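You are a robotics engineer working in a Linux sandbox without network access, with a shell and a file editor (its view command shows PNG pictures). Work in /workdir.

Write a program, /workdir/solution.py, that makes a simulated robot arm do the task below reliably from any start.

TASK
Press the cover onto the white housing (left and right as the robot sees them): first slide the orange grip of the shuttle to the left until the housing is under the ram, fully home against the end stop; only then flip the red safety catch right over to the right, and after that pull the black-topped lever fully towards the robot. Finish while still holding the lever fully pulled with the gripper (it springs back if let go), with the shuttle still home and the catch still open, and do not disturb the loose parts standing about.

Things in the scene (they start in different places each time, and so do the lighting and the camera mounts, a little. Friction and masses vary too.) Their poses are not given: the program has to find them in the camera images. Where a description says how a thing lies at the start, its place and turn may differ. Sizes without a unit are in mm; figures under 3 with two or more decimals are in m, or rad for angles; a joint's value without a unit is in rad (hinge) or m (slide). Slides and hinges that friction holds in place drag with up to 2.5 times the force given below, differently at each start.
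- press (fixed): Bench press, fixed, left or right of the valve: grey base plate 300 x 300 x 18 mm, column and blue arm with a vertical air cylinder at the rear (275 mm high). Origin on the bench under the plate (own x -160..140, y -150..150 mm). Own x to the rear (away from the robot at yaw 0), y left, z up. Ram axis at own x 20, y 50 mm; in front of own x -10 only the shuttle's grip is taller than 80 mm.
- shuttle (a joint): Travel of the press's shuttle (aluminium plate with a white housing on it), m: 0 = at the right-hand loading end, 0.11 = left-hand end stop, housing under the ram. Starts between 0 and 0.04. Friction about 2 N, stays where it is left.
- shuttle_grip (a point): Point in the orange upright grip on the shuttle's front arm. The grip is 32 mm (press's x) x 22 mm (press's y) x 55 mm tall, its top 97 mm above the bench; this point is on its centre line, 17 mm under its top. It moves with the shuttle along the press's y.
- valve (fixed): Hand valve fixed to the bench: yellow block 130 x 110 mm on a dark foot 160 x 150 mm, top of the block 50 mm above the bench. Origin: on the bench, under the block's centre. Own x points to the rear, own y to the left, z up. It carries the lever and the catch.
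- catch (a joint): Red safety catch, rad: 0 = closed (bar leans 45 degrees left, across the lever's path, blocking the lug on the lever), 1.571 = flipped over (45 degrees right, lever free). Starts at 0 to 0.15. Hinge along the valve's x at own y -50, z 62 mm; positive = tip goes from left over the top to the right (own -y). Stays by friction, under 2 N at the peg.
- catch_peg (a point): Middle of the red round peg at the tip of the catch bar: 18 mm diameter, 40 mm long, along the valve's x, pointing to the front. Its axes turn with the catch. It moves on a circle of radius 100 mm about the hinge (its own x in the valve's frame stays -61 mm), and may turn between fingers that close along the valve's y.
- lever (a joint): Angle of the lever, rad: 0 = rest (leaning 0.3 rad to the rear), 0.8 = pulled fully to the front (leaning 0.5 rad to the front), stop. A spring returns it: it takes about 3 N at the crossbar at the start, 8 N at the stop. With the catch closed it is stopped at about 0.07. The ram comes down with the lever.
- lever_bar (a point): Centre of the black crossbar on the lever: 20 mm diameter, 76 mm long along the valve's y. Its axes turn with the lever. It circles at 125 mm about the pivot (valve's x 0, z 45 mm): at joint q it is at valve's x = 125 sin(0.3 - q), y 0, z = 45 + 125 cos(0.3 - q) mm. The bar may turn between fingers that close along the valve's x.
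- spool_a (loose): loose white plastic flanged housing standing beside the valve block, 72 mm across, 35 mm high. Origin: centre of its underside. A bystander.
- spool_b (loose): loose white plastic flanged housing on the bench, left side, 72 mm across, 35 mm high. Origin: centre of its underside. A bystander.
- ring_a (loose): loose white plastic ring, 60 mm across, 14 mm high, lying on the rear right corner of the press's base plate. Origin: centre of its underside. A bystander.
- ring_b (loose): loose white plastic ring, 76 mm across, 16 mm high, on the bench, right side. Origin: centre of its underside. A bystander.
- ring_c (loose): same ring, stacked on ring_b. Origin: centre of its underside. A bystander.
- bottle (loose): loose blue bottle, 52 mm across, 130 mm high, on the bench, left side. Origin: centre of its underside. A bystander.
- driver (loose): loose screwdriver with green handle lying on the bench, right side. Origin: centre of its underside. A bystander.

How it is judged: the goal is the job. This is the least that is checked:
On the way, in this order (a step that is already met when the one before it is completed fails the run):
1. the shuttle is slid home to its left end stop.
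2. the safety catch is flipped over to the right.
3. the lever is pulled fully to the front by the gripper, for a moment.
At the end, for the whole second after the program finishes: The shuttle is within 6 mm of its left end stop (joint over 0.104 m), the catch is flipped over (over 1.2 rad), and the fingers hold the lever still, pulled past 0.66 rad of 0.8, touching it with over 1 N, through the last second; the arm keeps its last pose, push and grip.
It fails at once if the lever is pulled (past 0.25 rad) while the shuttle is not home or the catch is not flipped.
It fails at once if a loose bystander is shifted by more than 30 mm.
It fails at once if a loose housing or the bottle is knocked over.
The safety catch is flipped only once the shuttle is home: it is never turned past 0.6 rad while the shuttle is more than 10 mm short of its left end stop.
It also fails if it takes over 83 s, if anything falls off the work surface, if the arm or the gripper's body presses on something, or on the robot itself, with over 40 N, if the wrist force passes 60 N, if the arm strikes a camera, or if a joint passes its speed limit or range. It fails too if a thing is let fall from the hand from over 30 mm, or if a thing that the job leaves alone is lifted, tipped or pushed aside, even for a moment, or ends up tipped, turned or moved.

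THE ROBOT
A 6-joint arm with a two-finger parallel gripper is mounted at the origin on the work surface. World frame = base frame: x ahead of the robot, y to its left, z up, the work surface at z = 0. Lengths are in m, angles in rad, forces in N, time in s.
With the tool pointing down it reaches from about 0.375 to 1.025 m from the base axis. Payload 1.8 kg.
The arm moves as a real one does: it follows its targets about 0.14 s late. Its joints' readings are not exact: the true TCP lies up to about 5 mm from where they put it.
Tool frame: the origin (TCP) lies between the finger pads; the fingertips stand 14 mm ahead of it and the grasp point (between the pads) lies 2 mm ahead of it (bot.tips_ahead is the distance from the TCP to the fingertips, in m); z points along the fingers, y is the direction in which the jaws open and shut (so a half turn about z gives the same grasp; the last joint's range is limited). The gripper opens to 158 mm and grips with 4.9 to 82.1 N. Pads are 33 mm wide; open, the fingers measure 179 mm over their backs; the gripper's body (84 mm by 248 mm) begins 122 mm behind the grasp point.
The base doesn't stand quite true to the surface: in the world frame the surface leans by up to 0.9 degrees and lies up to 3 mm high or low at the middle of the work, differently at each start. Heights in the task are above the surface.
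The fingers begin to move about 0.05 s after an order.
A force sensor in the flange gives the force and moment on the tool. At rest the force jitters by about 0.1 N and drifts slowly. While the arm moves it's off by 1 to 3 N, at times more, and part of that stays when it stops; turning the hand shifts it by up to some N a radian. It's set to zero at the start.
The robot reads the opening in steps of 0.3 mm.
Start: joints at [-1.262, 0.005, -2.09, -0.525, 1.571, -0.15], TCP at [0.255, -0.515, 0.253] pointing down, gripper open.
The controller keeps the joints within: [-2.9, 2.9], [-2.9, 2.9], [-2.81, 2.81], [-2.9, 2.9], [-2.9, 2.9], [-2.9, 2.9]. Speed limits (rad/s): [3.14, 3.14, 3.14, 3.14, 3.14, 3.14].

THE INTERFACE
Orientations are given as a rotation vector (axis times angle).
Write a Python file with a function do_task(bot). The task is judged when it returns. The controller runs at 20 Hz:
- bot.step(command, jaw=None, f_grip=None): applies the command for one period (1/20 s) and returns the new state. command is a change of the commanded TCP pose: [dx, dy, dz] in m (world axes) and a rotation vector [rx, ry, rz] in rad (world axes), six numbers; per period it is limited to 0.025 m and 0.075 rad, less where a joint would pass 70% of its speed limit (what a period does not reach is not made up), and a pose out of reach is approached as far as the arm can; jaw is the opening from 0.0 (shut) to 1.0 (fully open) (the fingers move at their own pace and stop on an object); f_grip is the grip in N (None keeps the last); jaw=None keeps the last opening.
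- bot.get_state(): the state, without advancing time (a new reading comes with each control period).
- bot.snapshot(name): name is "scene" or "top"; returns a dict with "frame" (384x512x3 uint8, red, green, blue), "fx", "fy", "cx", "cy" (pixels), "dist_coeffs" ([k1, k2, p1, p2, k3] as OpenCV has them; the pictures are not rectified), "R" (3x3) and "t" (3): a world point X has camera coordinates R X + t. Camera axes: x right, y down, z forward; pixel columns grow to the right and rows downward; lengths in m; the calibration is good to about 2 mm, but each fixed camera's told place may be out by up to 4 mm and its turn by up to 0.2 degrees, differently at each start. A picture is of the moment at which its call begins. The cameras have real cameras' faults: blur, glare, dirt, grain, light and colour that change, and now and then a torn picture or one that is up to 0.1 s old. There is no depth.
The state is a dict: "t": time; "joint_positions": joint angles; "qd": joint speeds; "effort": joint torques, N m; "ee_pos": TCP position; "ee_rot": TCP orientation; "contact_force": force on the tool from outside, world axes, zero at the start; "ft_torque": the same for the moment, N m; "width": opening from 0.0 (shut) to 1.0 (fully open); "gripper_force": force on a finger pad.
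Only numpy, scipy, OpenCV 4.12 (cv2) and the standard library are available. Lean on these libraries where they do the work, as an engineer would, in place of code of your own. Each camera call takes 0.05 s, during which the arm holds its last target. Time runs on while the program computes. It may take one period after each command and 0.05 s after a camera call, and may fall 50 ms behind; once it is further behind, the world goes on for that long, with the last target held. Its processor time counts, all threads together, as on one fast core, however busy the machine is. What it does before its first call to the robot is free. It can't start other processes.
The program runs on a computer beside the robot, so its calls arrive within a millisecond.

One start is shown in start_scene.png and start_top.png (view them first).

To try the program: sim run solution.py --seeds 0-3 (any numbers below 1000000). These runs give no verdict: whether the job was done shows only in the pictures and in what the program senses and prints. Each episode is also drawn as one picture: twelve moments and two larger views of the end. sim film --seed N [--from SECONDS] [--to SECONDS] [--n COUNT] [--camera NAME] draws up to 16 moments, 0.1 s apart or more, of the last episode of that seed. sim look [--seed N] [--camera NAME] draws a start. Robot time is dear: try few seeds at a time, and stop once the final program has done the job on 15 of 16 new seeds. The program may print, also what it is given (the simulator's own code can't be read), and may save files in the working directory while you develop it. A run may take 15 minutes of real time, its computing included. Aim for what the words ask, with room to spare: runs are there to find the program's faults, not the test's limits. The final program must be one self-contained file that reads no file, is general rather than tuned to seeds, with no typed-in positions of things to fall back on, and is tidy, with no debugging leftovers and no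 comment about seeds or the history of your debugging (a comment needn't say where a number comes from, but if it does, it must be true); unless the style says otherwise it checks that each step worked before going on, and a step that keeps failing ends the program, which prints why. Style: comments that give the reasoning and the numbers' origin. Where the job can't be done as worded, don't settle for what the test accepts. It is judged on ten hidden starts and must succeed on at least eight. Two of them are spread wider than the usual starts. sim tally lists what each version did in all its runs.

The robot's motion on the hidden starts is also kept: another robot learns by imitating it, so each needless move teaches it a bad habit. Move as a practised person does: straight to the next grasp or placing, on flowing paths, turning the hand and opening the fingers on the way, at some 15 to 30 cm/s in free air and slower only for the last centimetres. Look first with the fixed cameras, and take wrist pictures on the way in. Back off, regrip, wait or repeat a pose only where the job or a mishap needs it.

View /workdir/start_scene.png

View /workdir/start_top.png

```bash
cd /workdir; ls -la; sim --help; sim run --help; sim look --help; sim film --help; nproc; python3 -c "import cv2, scipy, numpy; print(cv2.__version__, scipy.__version__, numpy.__version__)"
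```

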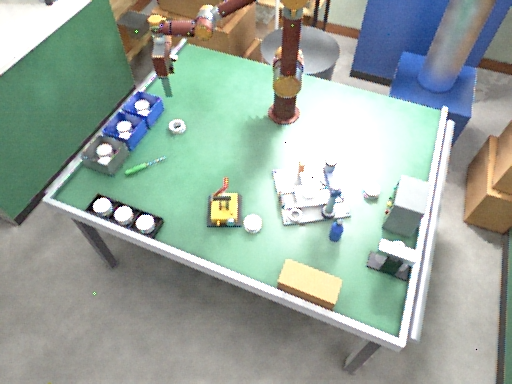

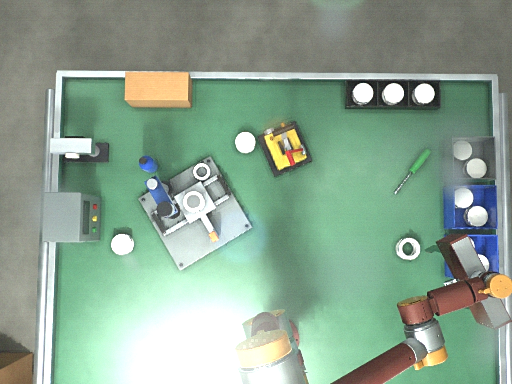

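```text
total 600
drwxr-xr-x  3 agent agent   4096 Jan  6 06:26 .
drwxr-xr-x 23 root  root    4096 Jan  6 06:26 ..
drwxr-xr-x  2 agent agent   4096 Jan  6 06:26 pics
-rw-r--r--  1 agent agent 292537 Jan  1  1970 start_scene.png
-rw-r--r--  1 agent agent 306341 Jan  1  1970 start_top.png
usage: sim [-h] {run,look,film,tally} ...

positional arguments:
  {run,look,film,tally}

options:
  -h, --help            show this help message and exit
usage: sim run [-h] [--seeds SEEDS] [--film] program

positional arguments:
  program

options:
  -h, --help     show this help message and exit
  --seeds SEEDS
  --film
usage: sim look [-h] [--seed SEED] [--camera CAMERA]

options:
  -h, --help       show this help message and exit
  --seed SEED
  --camera CAMERA
usage: sim film [-h] [--seed SEED] [--from START] [--to STOP] [--n N]
                [--camera CAMERA]

options:
  -h, --help       show this help message and exit
  --seed SEED
  --from START
  --to STOP
  --n N
  --camera CAMERA
4
4.12.0 1.16.1 2.3.5
```

```bash
cd /workdir; mkdir -p data; cat > grab.py <<'E'
import numpy as np, pickle, time, os
def do_task(bot):
    out={'scene':[], 'top':[]}
    for i in range(4):
        for n in out: out[n].append(bot.snapshot(n))
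    s=bot.get_state(); out['state']=s
    k=len([f for f in os.listdir('data') if f.endswith('.pkl')])
    pickle.dump(out,open('data/g%d_%d.pkl'%(int(time.time()*1000)%10**9,k),'wb'))
    print(s, bot.tips_ahead, [a for a in dir(bot) if not a.startswith('_')])
    for n in ('scene','top'):
        print({k:v for k,v in out[n][0].items() if k!='frame'})
E
time sim run grab.py --seeds 0-1; ls -la data pics; time sim look --seed 2; ls pics; sim tally
```

```text
seed 0: ran (1.7 s)
  peaks (forces smoothed over 0.04 s; joint_speed as a share of its limit): {'wrist_N': 2.58, 'joint_speed': 0.01}
  printed:
    {'t': 0.4, 'joint_positions': array([-1.26142753,  0.01033766, -2.09996396, -0.51875513,  1.57082651,
           -0.15050728]), 'qd': array([ 0.00060254,  0.01101882, -0.01976157,  0.01590321,  0.00132379,
            0.00065279]), 'effort': array([-1.14660242e-01, -2.44541483e+01,  2.40720963e+01, -5.30772328e+00,
           -2.34238472e-02, -2.20015055e-02]), 'ee_pos': array([ 0.25309315, -0.50857351,  0.24311931]), 'ee_rot': array([-2.65773853,  1.64950765,  0.02466675]), 'contact_force': array([-0.84882279, -0.00859324, -0.49052887]), 'ft_torque': array([ 0.00910972,  0.03486902, -0.00474818]), 'gripper_force': 0.0, 'width': 0.9998923232835065} 0.014 ['PlanningError', 'get_state', 'snapshot', 'step', 'tips_ahead']
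    {'fx': 395.35200000000003, 'fy': 395.35200000000003, 'cx': 253.036, 'cy': 173.66, 'dist_coeffs': array([0., 0., 0., 0., 0.]), 'R': array([[-0.3786401 ,  0.92544471,  0.01355617],
           [ 0.74003883,  0.31151383, -0.59607186],
           [-0.55585448, -0.21566462, -0.80281665]]), 't': array([ 0.13836288, -0.31470452,  2.14198164])}
    {'fx': 472.0, 'fy': 472.0, 'cx': 259.41999999999996, 'cy': 197.34, 'dist_coeffs': array([0., 0., 0., 0., 0.]), 'R': array([[-0.00592507, -0.9999567 , -0.00717622],
           [-0.99525015,  0.00659421, -0.097127  ],
           [ 0.09717011,  0.00656665, -0.99524612]]), 't': array([0.03763571, 0.51908834, 1.64716658])}
seed 1: ran (1.7 s)
  peaks (forces smoothed over 0.04 s; joint_speed as a share of its limit): {'wrist_N': 0.75, 'joint_speed': 0.0}
  printed:
    {'t': 0.4, 'joint_positions': array([-1.26158321,  0.00562452, -2.09990579, -0.51857796,  1.57069593,
           -0.15049866]), 'qd': array([ 0.00200067,  0.00349419, -0.00658488,  0.00431266,  0.0022528 ,
           -0.00055671]), 'effort': array([ 2.75269485e-01, -3.85963864e+01,  2.36193060e+01, -5.34417789e+00,
            3.09347076e-02, -4.13205211e-03]), 'ee_pos': array([ 0.25305646, -0.50887089,  0.24576428]), 'ee_rot': array([-2.66025168,  1.65136808,  0.01934898]), 'contact_force': array([ 0.36761706,  0.62779483, -0.0187368 ]), 'ft_torque': array([0.01688138, 0.01033434, 0.00516013]), 'gripper_force': 0.0, 'width': 0.9998923232835065} 0.014 ['PlanningError', 'get_state', 'snapshot', 'step', 'tips_ahead']
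    {'fx': 395.35200000000003, 'fy': 395.35200000000003, 'cx': 253.036, 'cy': 173.66, 'dist_coeffs': array([0., 0., 0., 0., 0.]), 'R': array([[-0.3539622 ,  0.93522434,  0.00813605],
           [ 0.73720722,  0.28434914, -0.61292013],
           [-0.5755313 , -0.21095261, -0.79010298]]), 't': array([ 0.12325508, -0.31773978,  2.1169963 ])}
    {'fx': 472.0, 'fy': 472.0, 'cx': 259.41999999999996, 'cy': 197.34, 'dist_coeffs': array([0., 0., 0., 0., 0.]), 'R': array([[-2.05186025e-02, -9.99789367e-01, -4.57469717e-04],
           [-9.95682547e-01,  2.04757454e-02, -9.05373363e-02],
           [ 9.05276332e-02, -1.40220500e-03, -9.95892957e-01]]), 't': array([0.05660619, 0.51419029, 1.67278907])}
2 run
data:
total 9232
drwxr-xr-x 2 agent agent    4096 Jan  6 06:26 .
drwxr-xr-x 4 agent agent    4096 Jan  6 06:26 ..
-rw-r--r-- 1 agent agent 4722055 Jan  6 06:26 g216805870_0.pkl
-rw-r--r-- 1 agent agent 4722055 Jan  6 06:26 g216806304_1.pkl

pics:
total 8
drwxr-xr-x 2 agent agent 4096 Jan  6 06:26 .
drwxr-xr-x 4 agent agent 4096 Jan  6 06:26 ..
picture: /workdir/pics/look_1.png
look_1.png
version 1, grab.py: 2 runs, on seeds 0-1; peak wrist force 3 N, highest fall 0 mm, largest shift of a thing to be left alone 0 mm
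The program as it stands hasn't run.

real	0m15.652s
user	0m0.063s
sys	0m0.021s

real	0m5.476s
user	0m0.056s
sys	0m0.025s
```

View /workdir/pics/look_1.png

```bash
cd /workdir; python3 -c "
import cv2;print(cv2.imread('pics/look_1.png').shape)
import pickle,glob,numpy as np
rows=[]
for f in sorted(glob.glob('data/*.pkl')):
    d=pickle.load(open(f,'rb'))
    t=np.mean([s['frame'] for s in d['top']],0).astype('uint8')[...,::-1]
    s=np.mean([s['frame'] for s in d['scene']],0).astype('uint8')[...,::-1]
    rows.append(np.hstack([cv2.resize(t[90:300,110:400],None,fx=3.4,fy=3.4,interpolation=cv2.INTER_CUBIC),cv2.resize(s[90:300,140:400],None,fx=3.4,fy=3.4,interpolation=cv2.INTER_CUBIC)]))
cv2.imwrite('pics/a.png',np.vstack(rows))
"
```

View /workdir/pics/a.png

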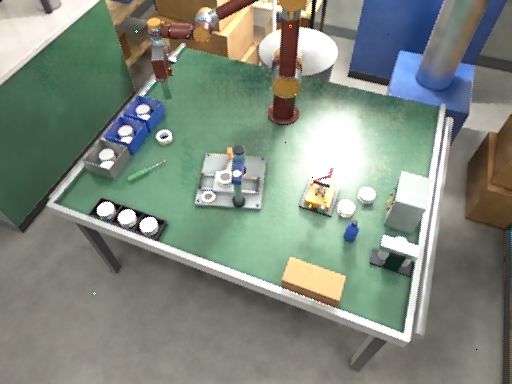

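```text
(384, 512, 3)
```

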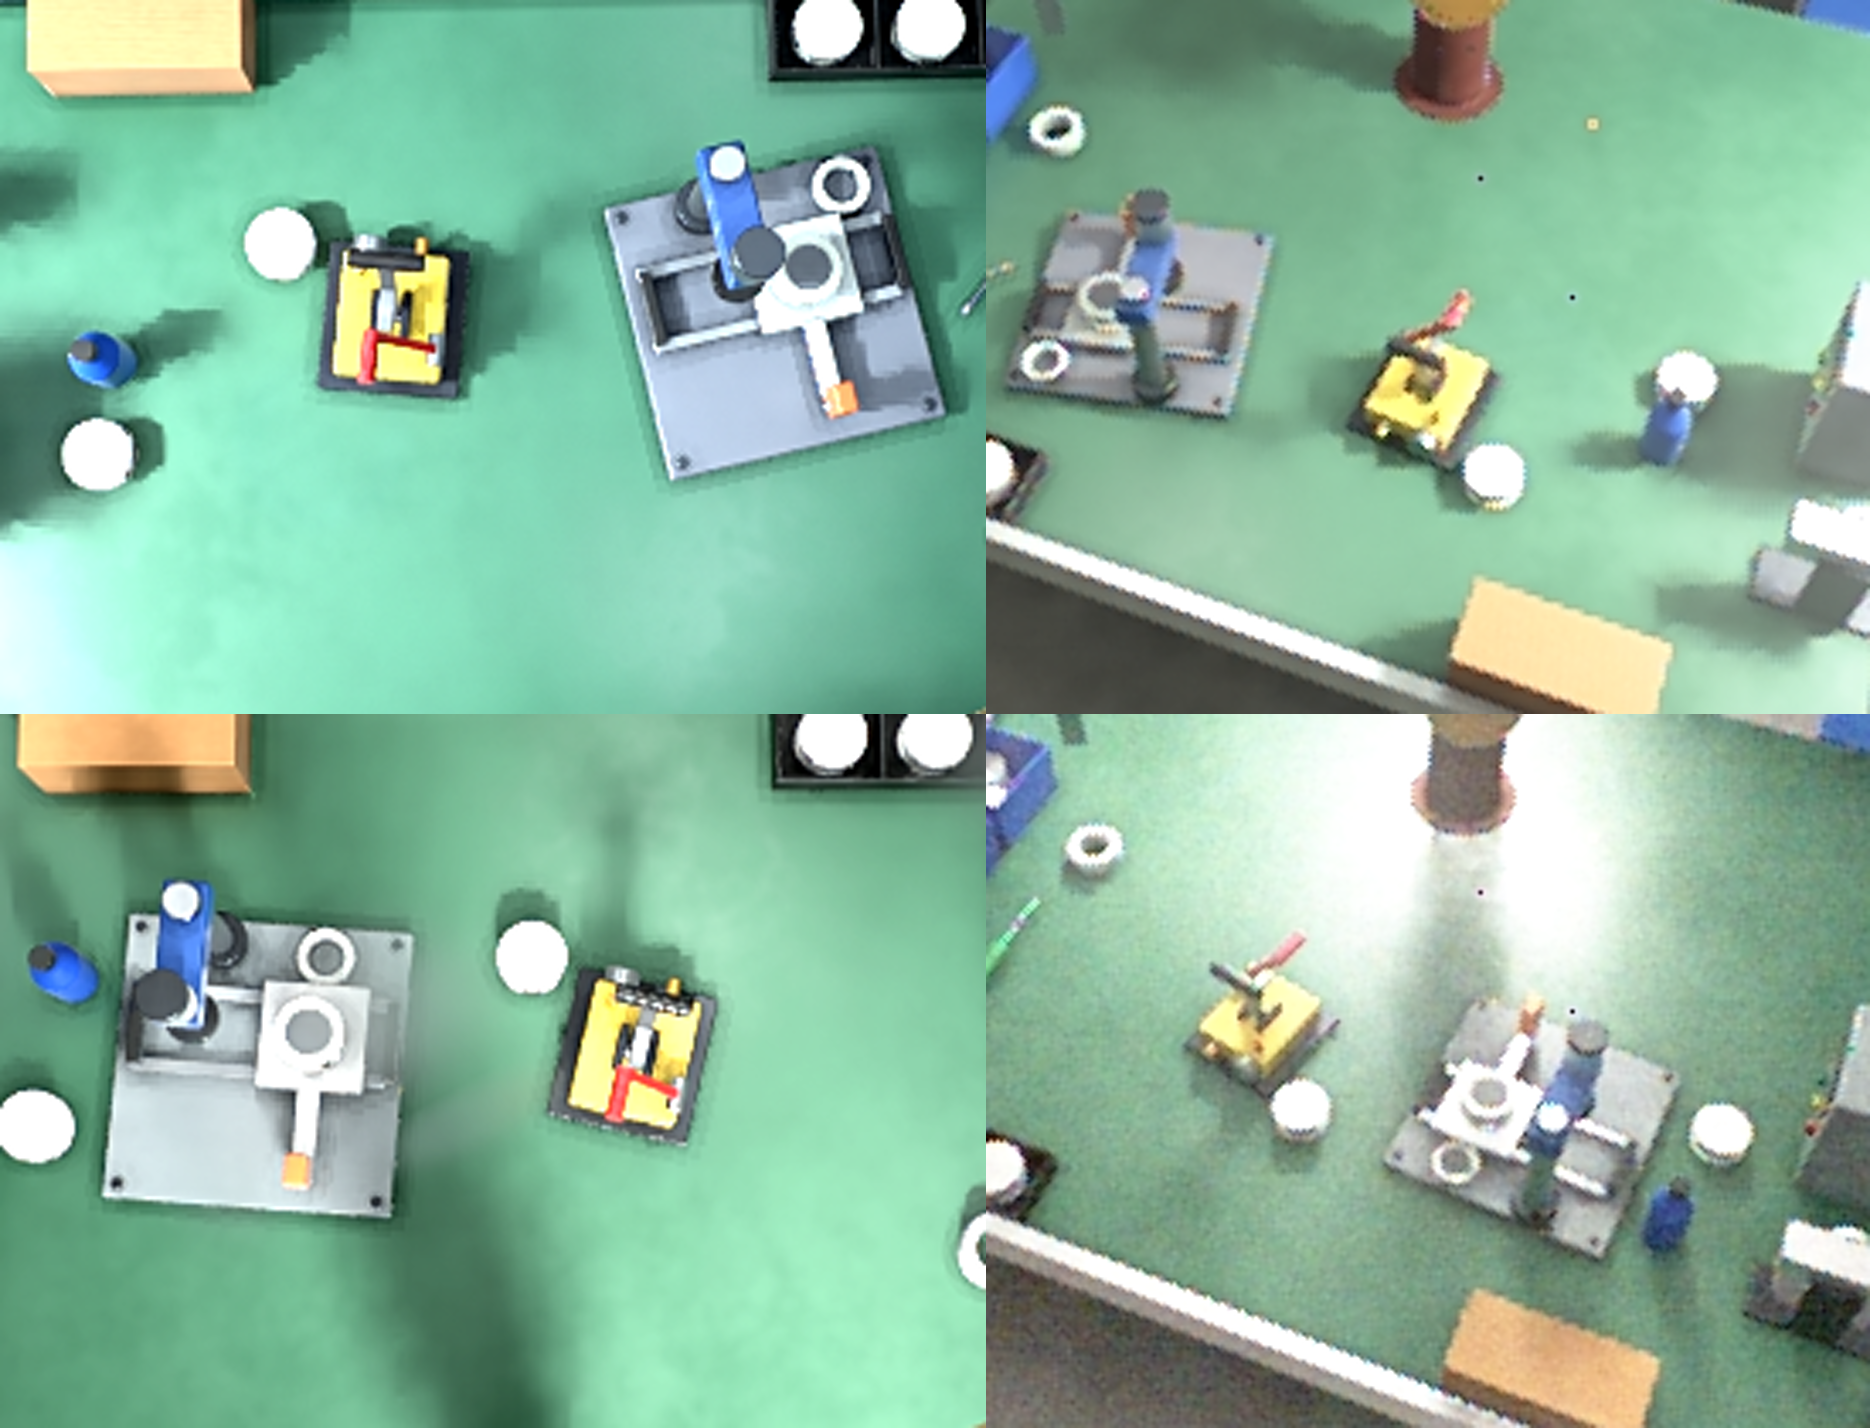

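```bash
cd /workdir; mv data/g*_0.pkl data/s00.pkl; mv data/g*_1.pkl data/s01.pkl; cat > grab.py <<'E'
import numpy as np, pickle
def do_task(bot):
    out={'scene':[], 'top':[]}
    for i in range(4):
        for n in out: out[n].append(bot.snapshot(n))
    out['state']=bot.get_state()
    pickle.dump(out,open('data/new.pkl','wb'))
E
for s in $(seq 2 15); do sim run grab.py --seeds $s | head -1; mv data/new.pkl data/s$(printf %02d $s).pkl; done
python3 -c "
import cv2
import pickle,glob,numpy as np
for cam,sl in (('top',np.s_[70:310,80:440]),('scene',np.s_[90:330,90:450])):
  ims=[]
  for f in sorted(glob.glob('data/s*.pkl')):
    d=pickle.load(open(f,'rb'))
    t=np.mean([s['frame'] for s in d[cam]],0).astype('uint8')[...,::-1]
    ims.append(cv2.resize(t[sl],None,fx=1.35,fy=1.35,interpolation=cv2.INTER_CUBIC))
  cv2.imwrite('pics/all_%s.png'%cam,np.vstack([np.hstack(ims[i:i+4]) for i in range(0,16,4)]))
"
```

View /workdir/pics/all_top.png

View /workdir/pics/all_scene.png

```text
seed 2: ran (1.7 s)
seed 3: ran (1.7 s)
seed 4: ran (1.7 s)
seed 5: ran (1.7 s)
seed 6: ran (1.7 s)
seed 7: ran (1.7 s)
seed 8: ran (1.7 s)
seed 9: ran (1.7 s)
seed 10: ran (1.7 s)
seed 11: ran (1.7 s)
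seed 12: ran (1.7 s)
seed 13: ran (1.7 s)
seed 14: ran (1.7 s)
seed 15: ran (1.7 s)
```

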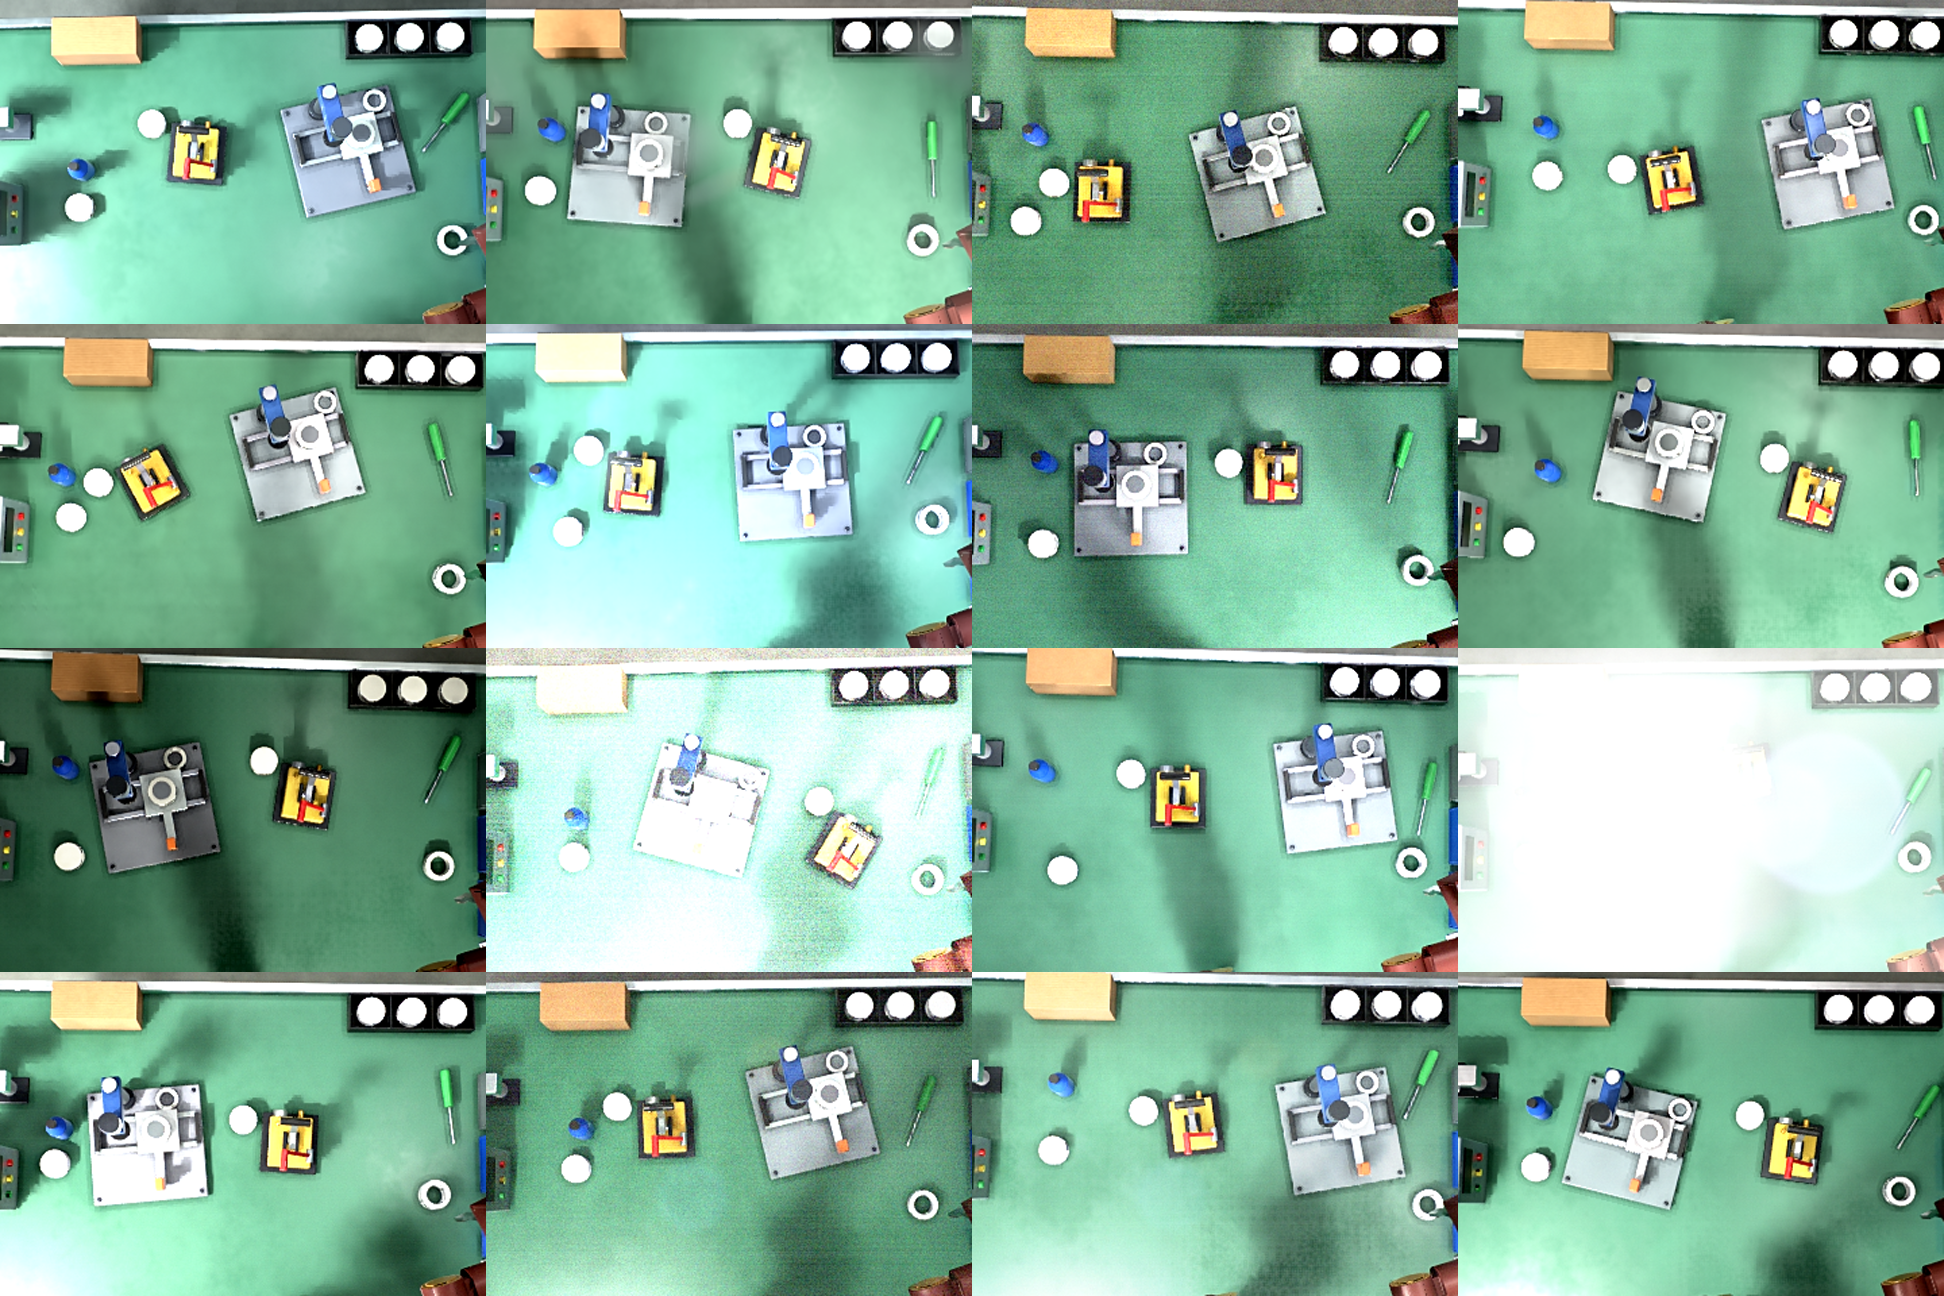

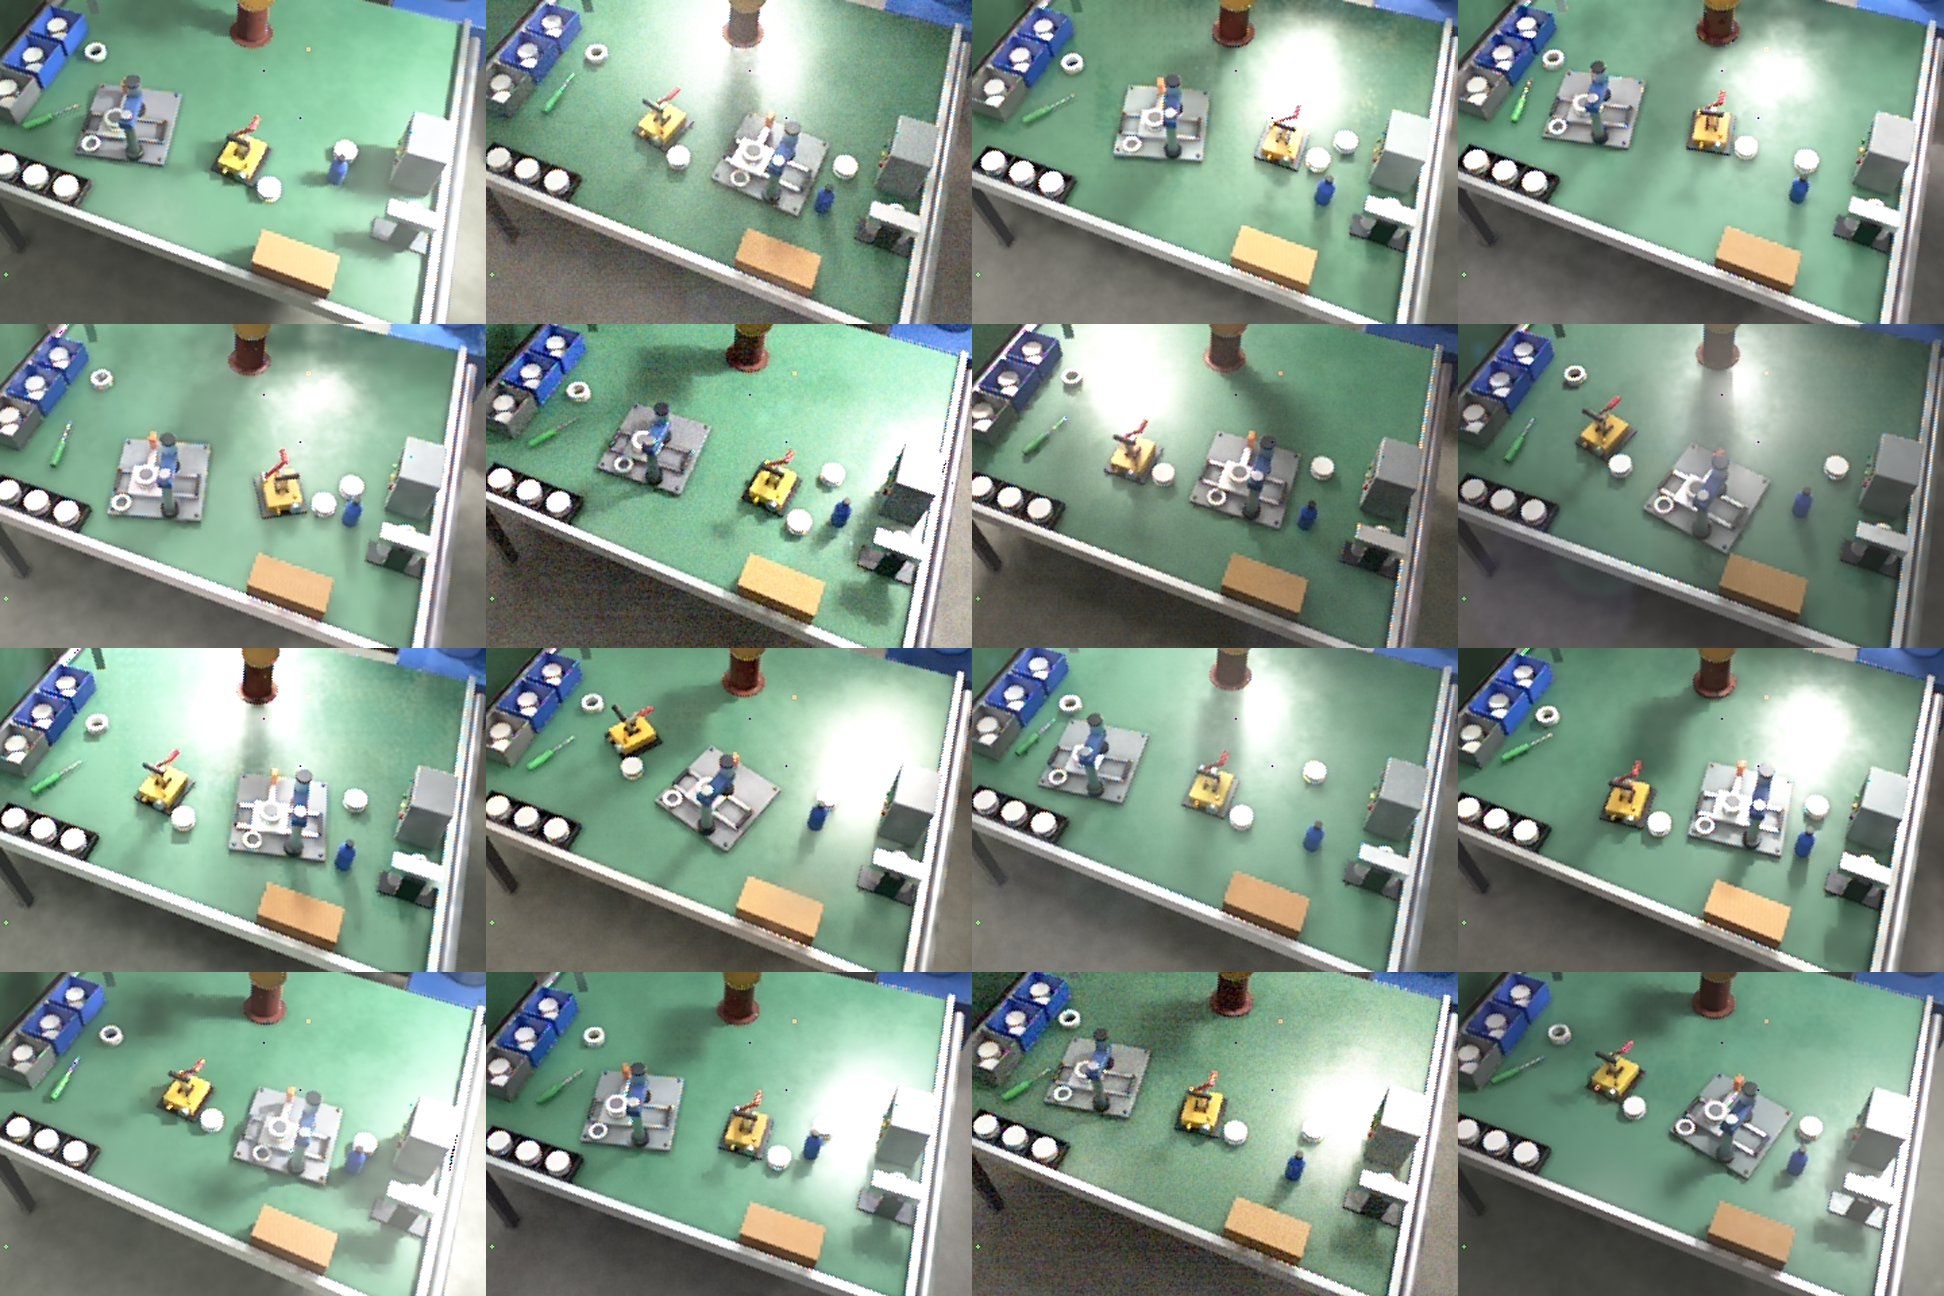

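```bash
cd /workdir; sim look --seed 2 --camera foo; sim film --seed 15 --n 2; ls pics; python3 -c "
import cv2
import pickle,glob,numpy as np
ims=[]
for k in (9,11):
    d=pickle.load(open('data/s%02d.pkl'%k,'rb'))
    ims.append(np.hstack([s['frame'][...,::-1] for s in d['top']]))
cv2.imwrite('pics/a.png',np.vstack(ims))
for f in sorted(glob.glob('data/s*.pkl')):
    d=pickle.load(open(f,'rb'))
    print(f,[[ (np.round(-d[c][0]['R'].T@d[c][0]['t'],3)), [round(float(s['frame'].mean()),1) for s in d[c]], d[c][0]['dist_coeffs'].any()] for c in ('top','scene')])
"
```

View /workdir/pics/a.png

```text
picture: /workdir/pics/part_0_15.png
a.png
all_scene.png
all_top.png
look_1.png
part_0_15.png
data/s00.pkl [[array([0.362, 0.048, 1.712]), [150.7, 150.4, 151.2, 150.4], np.False_], [array([1.496, 0.422, 1.477]), [127.3, 127.4, 126.4, 125.5], np.False_]]
data/s01.pkl [[array([0.357, 0.023, 1.69 ]), [143.4, 144.0, 144.2, 144.0], np.False_], [array([1.476, 0.432, 1.53 ]), [128.3, 127.6, 130.6, 132.0], np.False_]]
data/s02.pkl [[array([0.345, 0.047, 1.714]), [117.9, 118.8, 120.0, 119.9], np.False_], [array([1.491, 0.435, 1.517]), [130.8, 131.5, 130.6, 130.6], np.False_]]
data/s03.pkl [[array([0.339, 0.041, 1.71 ]), [139.8, 137.9, 137.8, 137.9], np.False_], [array([1.471, 0.427, 1.527]), [126.1, 126.6, 127.4, 126.8], np.False_]]
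data/s04.pkl [[array([0.358, 0.04 , 1.717]), [130.6, 133.7, 134.9, 133.8], np.False_], [array([1.504, 0.463, 1.505]), [139.2, 138.1, 139.7, 141.9], np.False_]]
data/s05.pkl [[array([0.352, 0.037, 1.7  ]), [180.2, 179.9, 180.1, 180.9], np.False_], [array([1.481, 0.411, 1.516]), [120.5, 119.2, 119.6, 120.0], np.False_]]
data/s06.pkl [[array([0.397, 0.028, 1.705]), [132.8, 131.3, 131.1, 131.2], np.False_], [array([1.493, 0.432, 1.511]), [105.8, 105.9, 106.0, 105.8], np.False_]]
data/s07.pkl [[array([0.328, 0.019, 1.693]), [142.7, 142.6, 141.5, 142.2], np.False_], [array([1.458, 0.409, 1.501]), [98.4, 98.6, 98.8, 98.8], np.False_]]
data/s08.pkl [[array([0.38 , 0.059, 1.706]), [75.2, 75.0, 73.0, 71.7], np.False_], [array([1.514, 0.444, 1.481]), [137.7, 137.7, 137.7, 137.7], np.False_]]
data/s09.pkl [[array([0.367, 0.055, 1.714]), [223.3, 223.1, 223.9, 223.3], np.False_], [array([1.499, 0.459, 1.485]), [117.1, 117.1, 117.1, 117.1], np.False_]]
data/s10.pkl [[array([0.395, 0.032, 1.721]), [153.9, 153.8, 153.8, 153.3], np.False_], [array([1.494, 0.439, 1.503]), [126.7, 126.6, 126.6, 126.7], np.False_]]
data/s11.pkl [[array([0.338, 0.048, 1.716]), [228.9, 224.3, 223.9, 229.3], np.False_], [array([1.462, 0.468, 1.512]), [108.4, 108.5, 108.5, 108.5], np.False_]]
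data/s12.pkl [[array([0.343, 0.068, 1.702]), [158.7, 158.5, 158.4, 158.2], np.False_], [array([1.467, 0.46 , 1.531]), [138.9, 138.8, 139.1, 139.3], np.False_]]
data/s13.pkl [[array([0.39 , 0.037, 1.716]), [132.3, 132.3, 132.2, 132.4], np.False_], [array([1.515, 0.437, 1.507]), [112.7, 112.5, 112.5, 112.7], np.False_]]
data/s14.pkl [[array([0.36 , 0.055, 1.706]), [157.1, 159.3, 164.9, 166.6], np.False_], [array([1.484, 0.441, 1.509]), [107.1, 105.6, 111.9, 115.8], np.False_]]
data/s15.pkl [[array([0.342, 0.032, 1.711]), [135.3, 135.5, 135.6, 134.4], np.False_], [array([1.474, 0.402, 1.502]), [103.5, 102.9, 103.2, 103.9], np.False_]]
refused: cameras: scene, top
```

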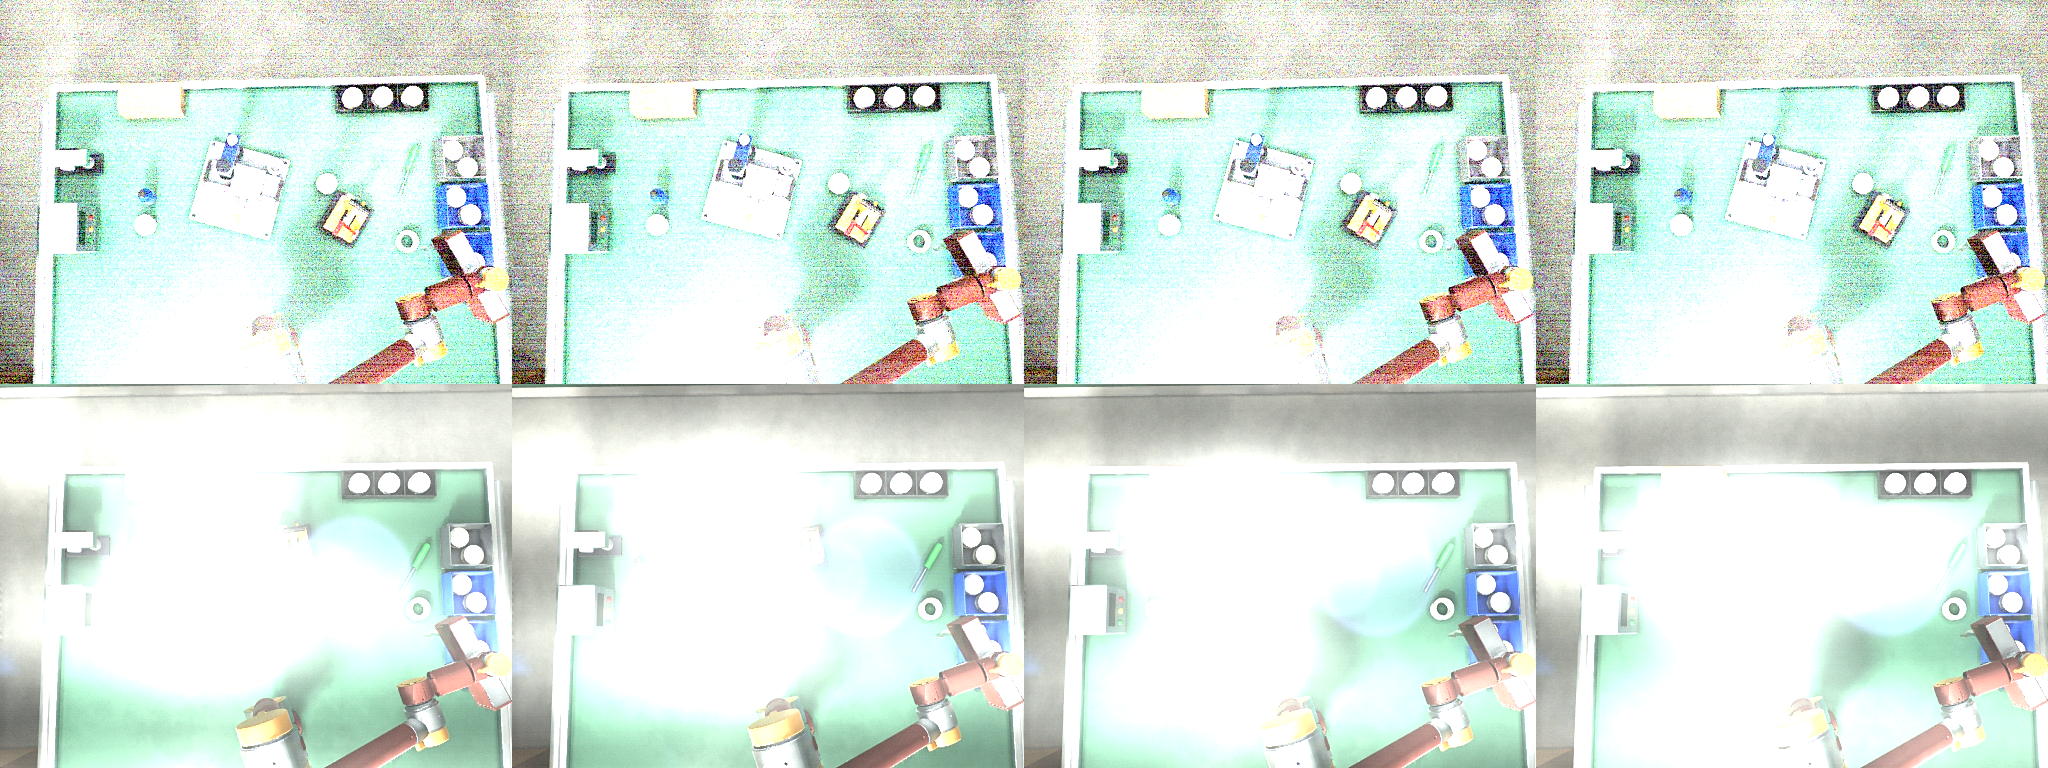

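```bash
cd /workdir; cat > util.py <<'E'
import pickle,glob,numpy as np,cv2
def load(k):
    return pickle.load(open('data/s%02d.pkl'%k,'rb'))
def mean(d,c): return np.mean([s['frame'] for s in d[c]],0).astype('float32')
def proj(s,P):
    X=np.asarray(P)@s['R'].T+s['t']; return np.stack([s['fx']*X[...,0]/X[...,2]+s['cx'],s['fy']*X[...,1]/X[...,2]+s['cy']],-1)
def back(s,uv,z):
    C=-s['R'].T@s['t']; r=s['R'].T@np.array([(uv[0]-s['cx'])/s['fx'],(uv[1]-s['cy'])/s['fy'],1]); return C+r*(z-C[2])/r[2]
E
python3 -c "
from util import *
rows=[]
for cam in ('top','scene'):
  for obj in (0,1):
    ims=[]
    for k,pv in ((4,((193,190),(303,165))),(10,((211,181),(348,177))),(12,((296,195),(191,197))),(7,((342,198),(230,168)))):
        d=load(k); P=back(d['top'][0],pv[obj],0.05)
        u=proj(d[cam][0],P+[0,0,0.04]); h=(32,58)[obj]
        im=cv2.getRectSubPix(mean(d,cam),(2*h,2*h),tuple(np.round(u)+.5))
        ims.append(cv2.resize(im,(490,490),interpolation=cv2.INTER_CUBIC))
    rows.append(np.hstack(ims))
cv2.imwrite('pics/a.png',np.vstack(rows)[...,::-1].clip(0,255).astype('uint8'))
"
```

View /workdir/pics/a.png

View /workdir/pics/part_0_15.png

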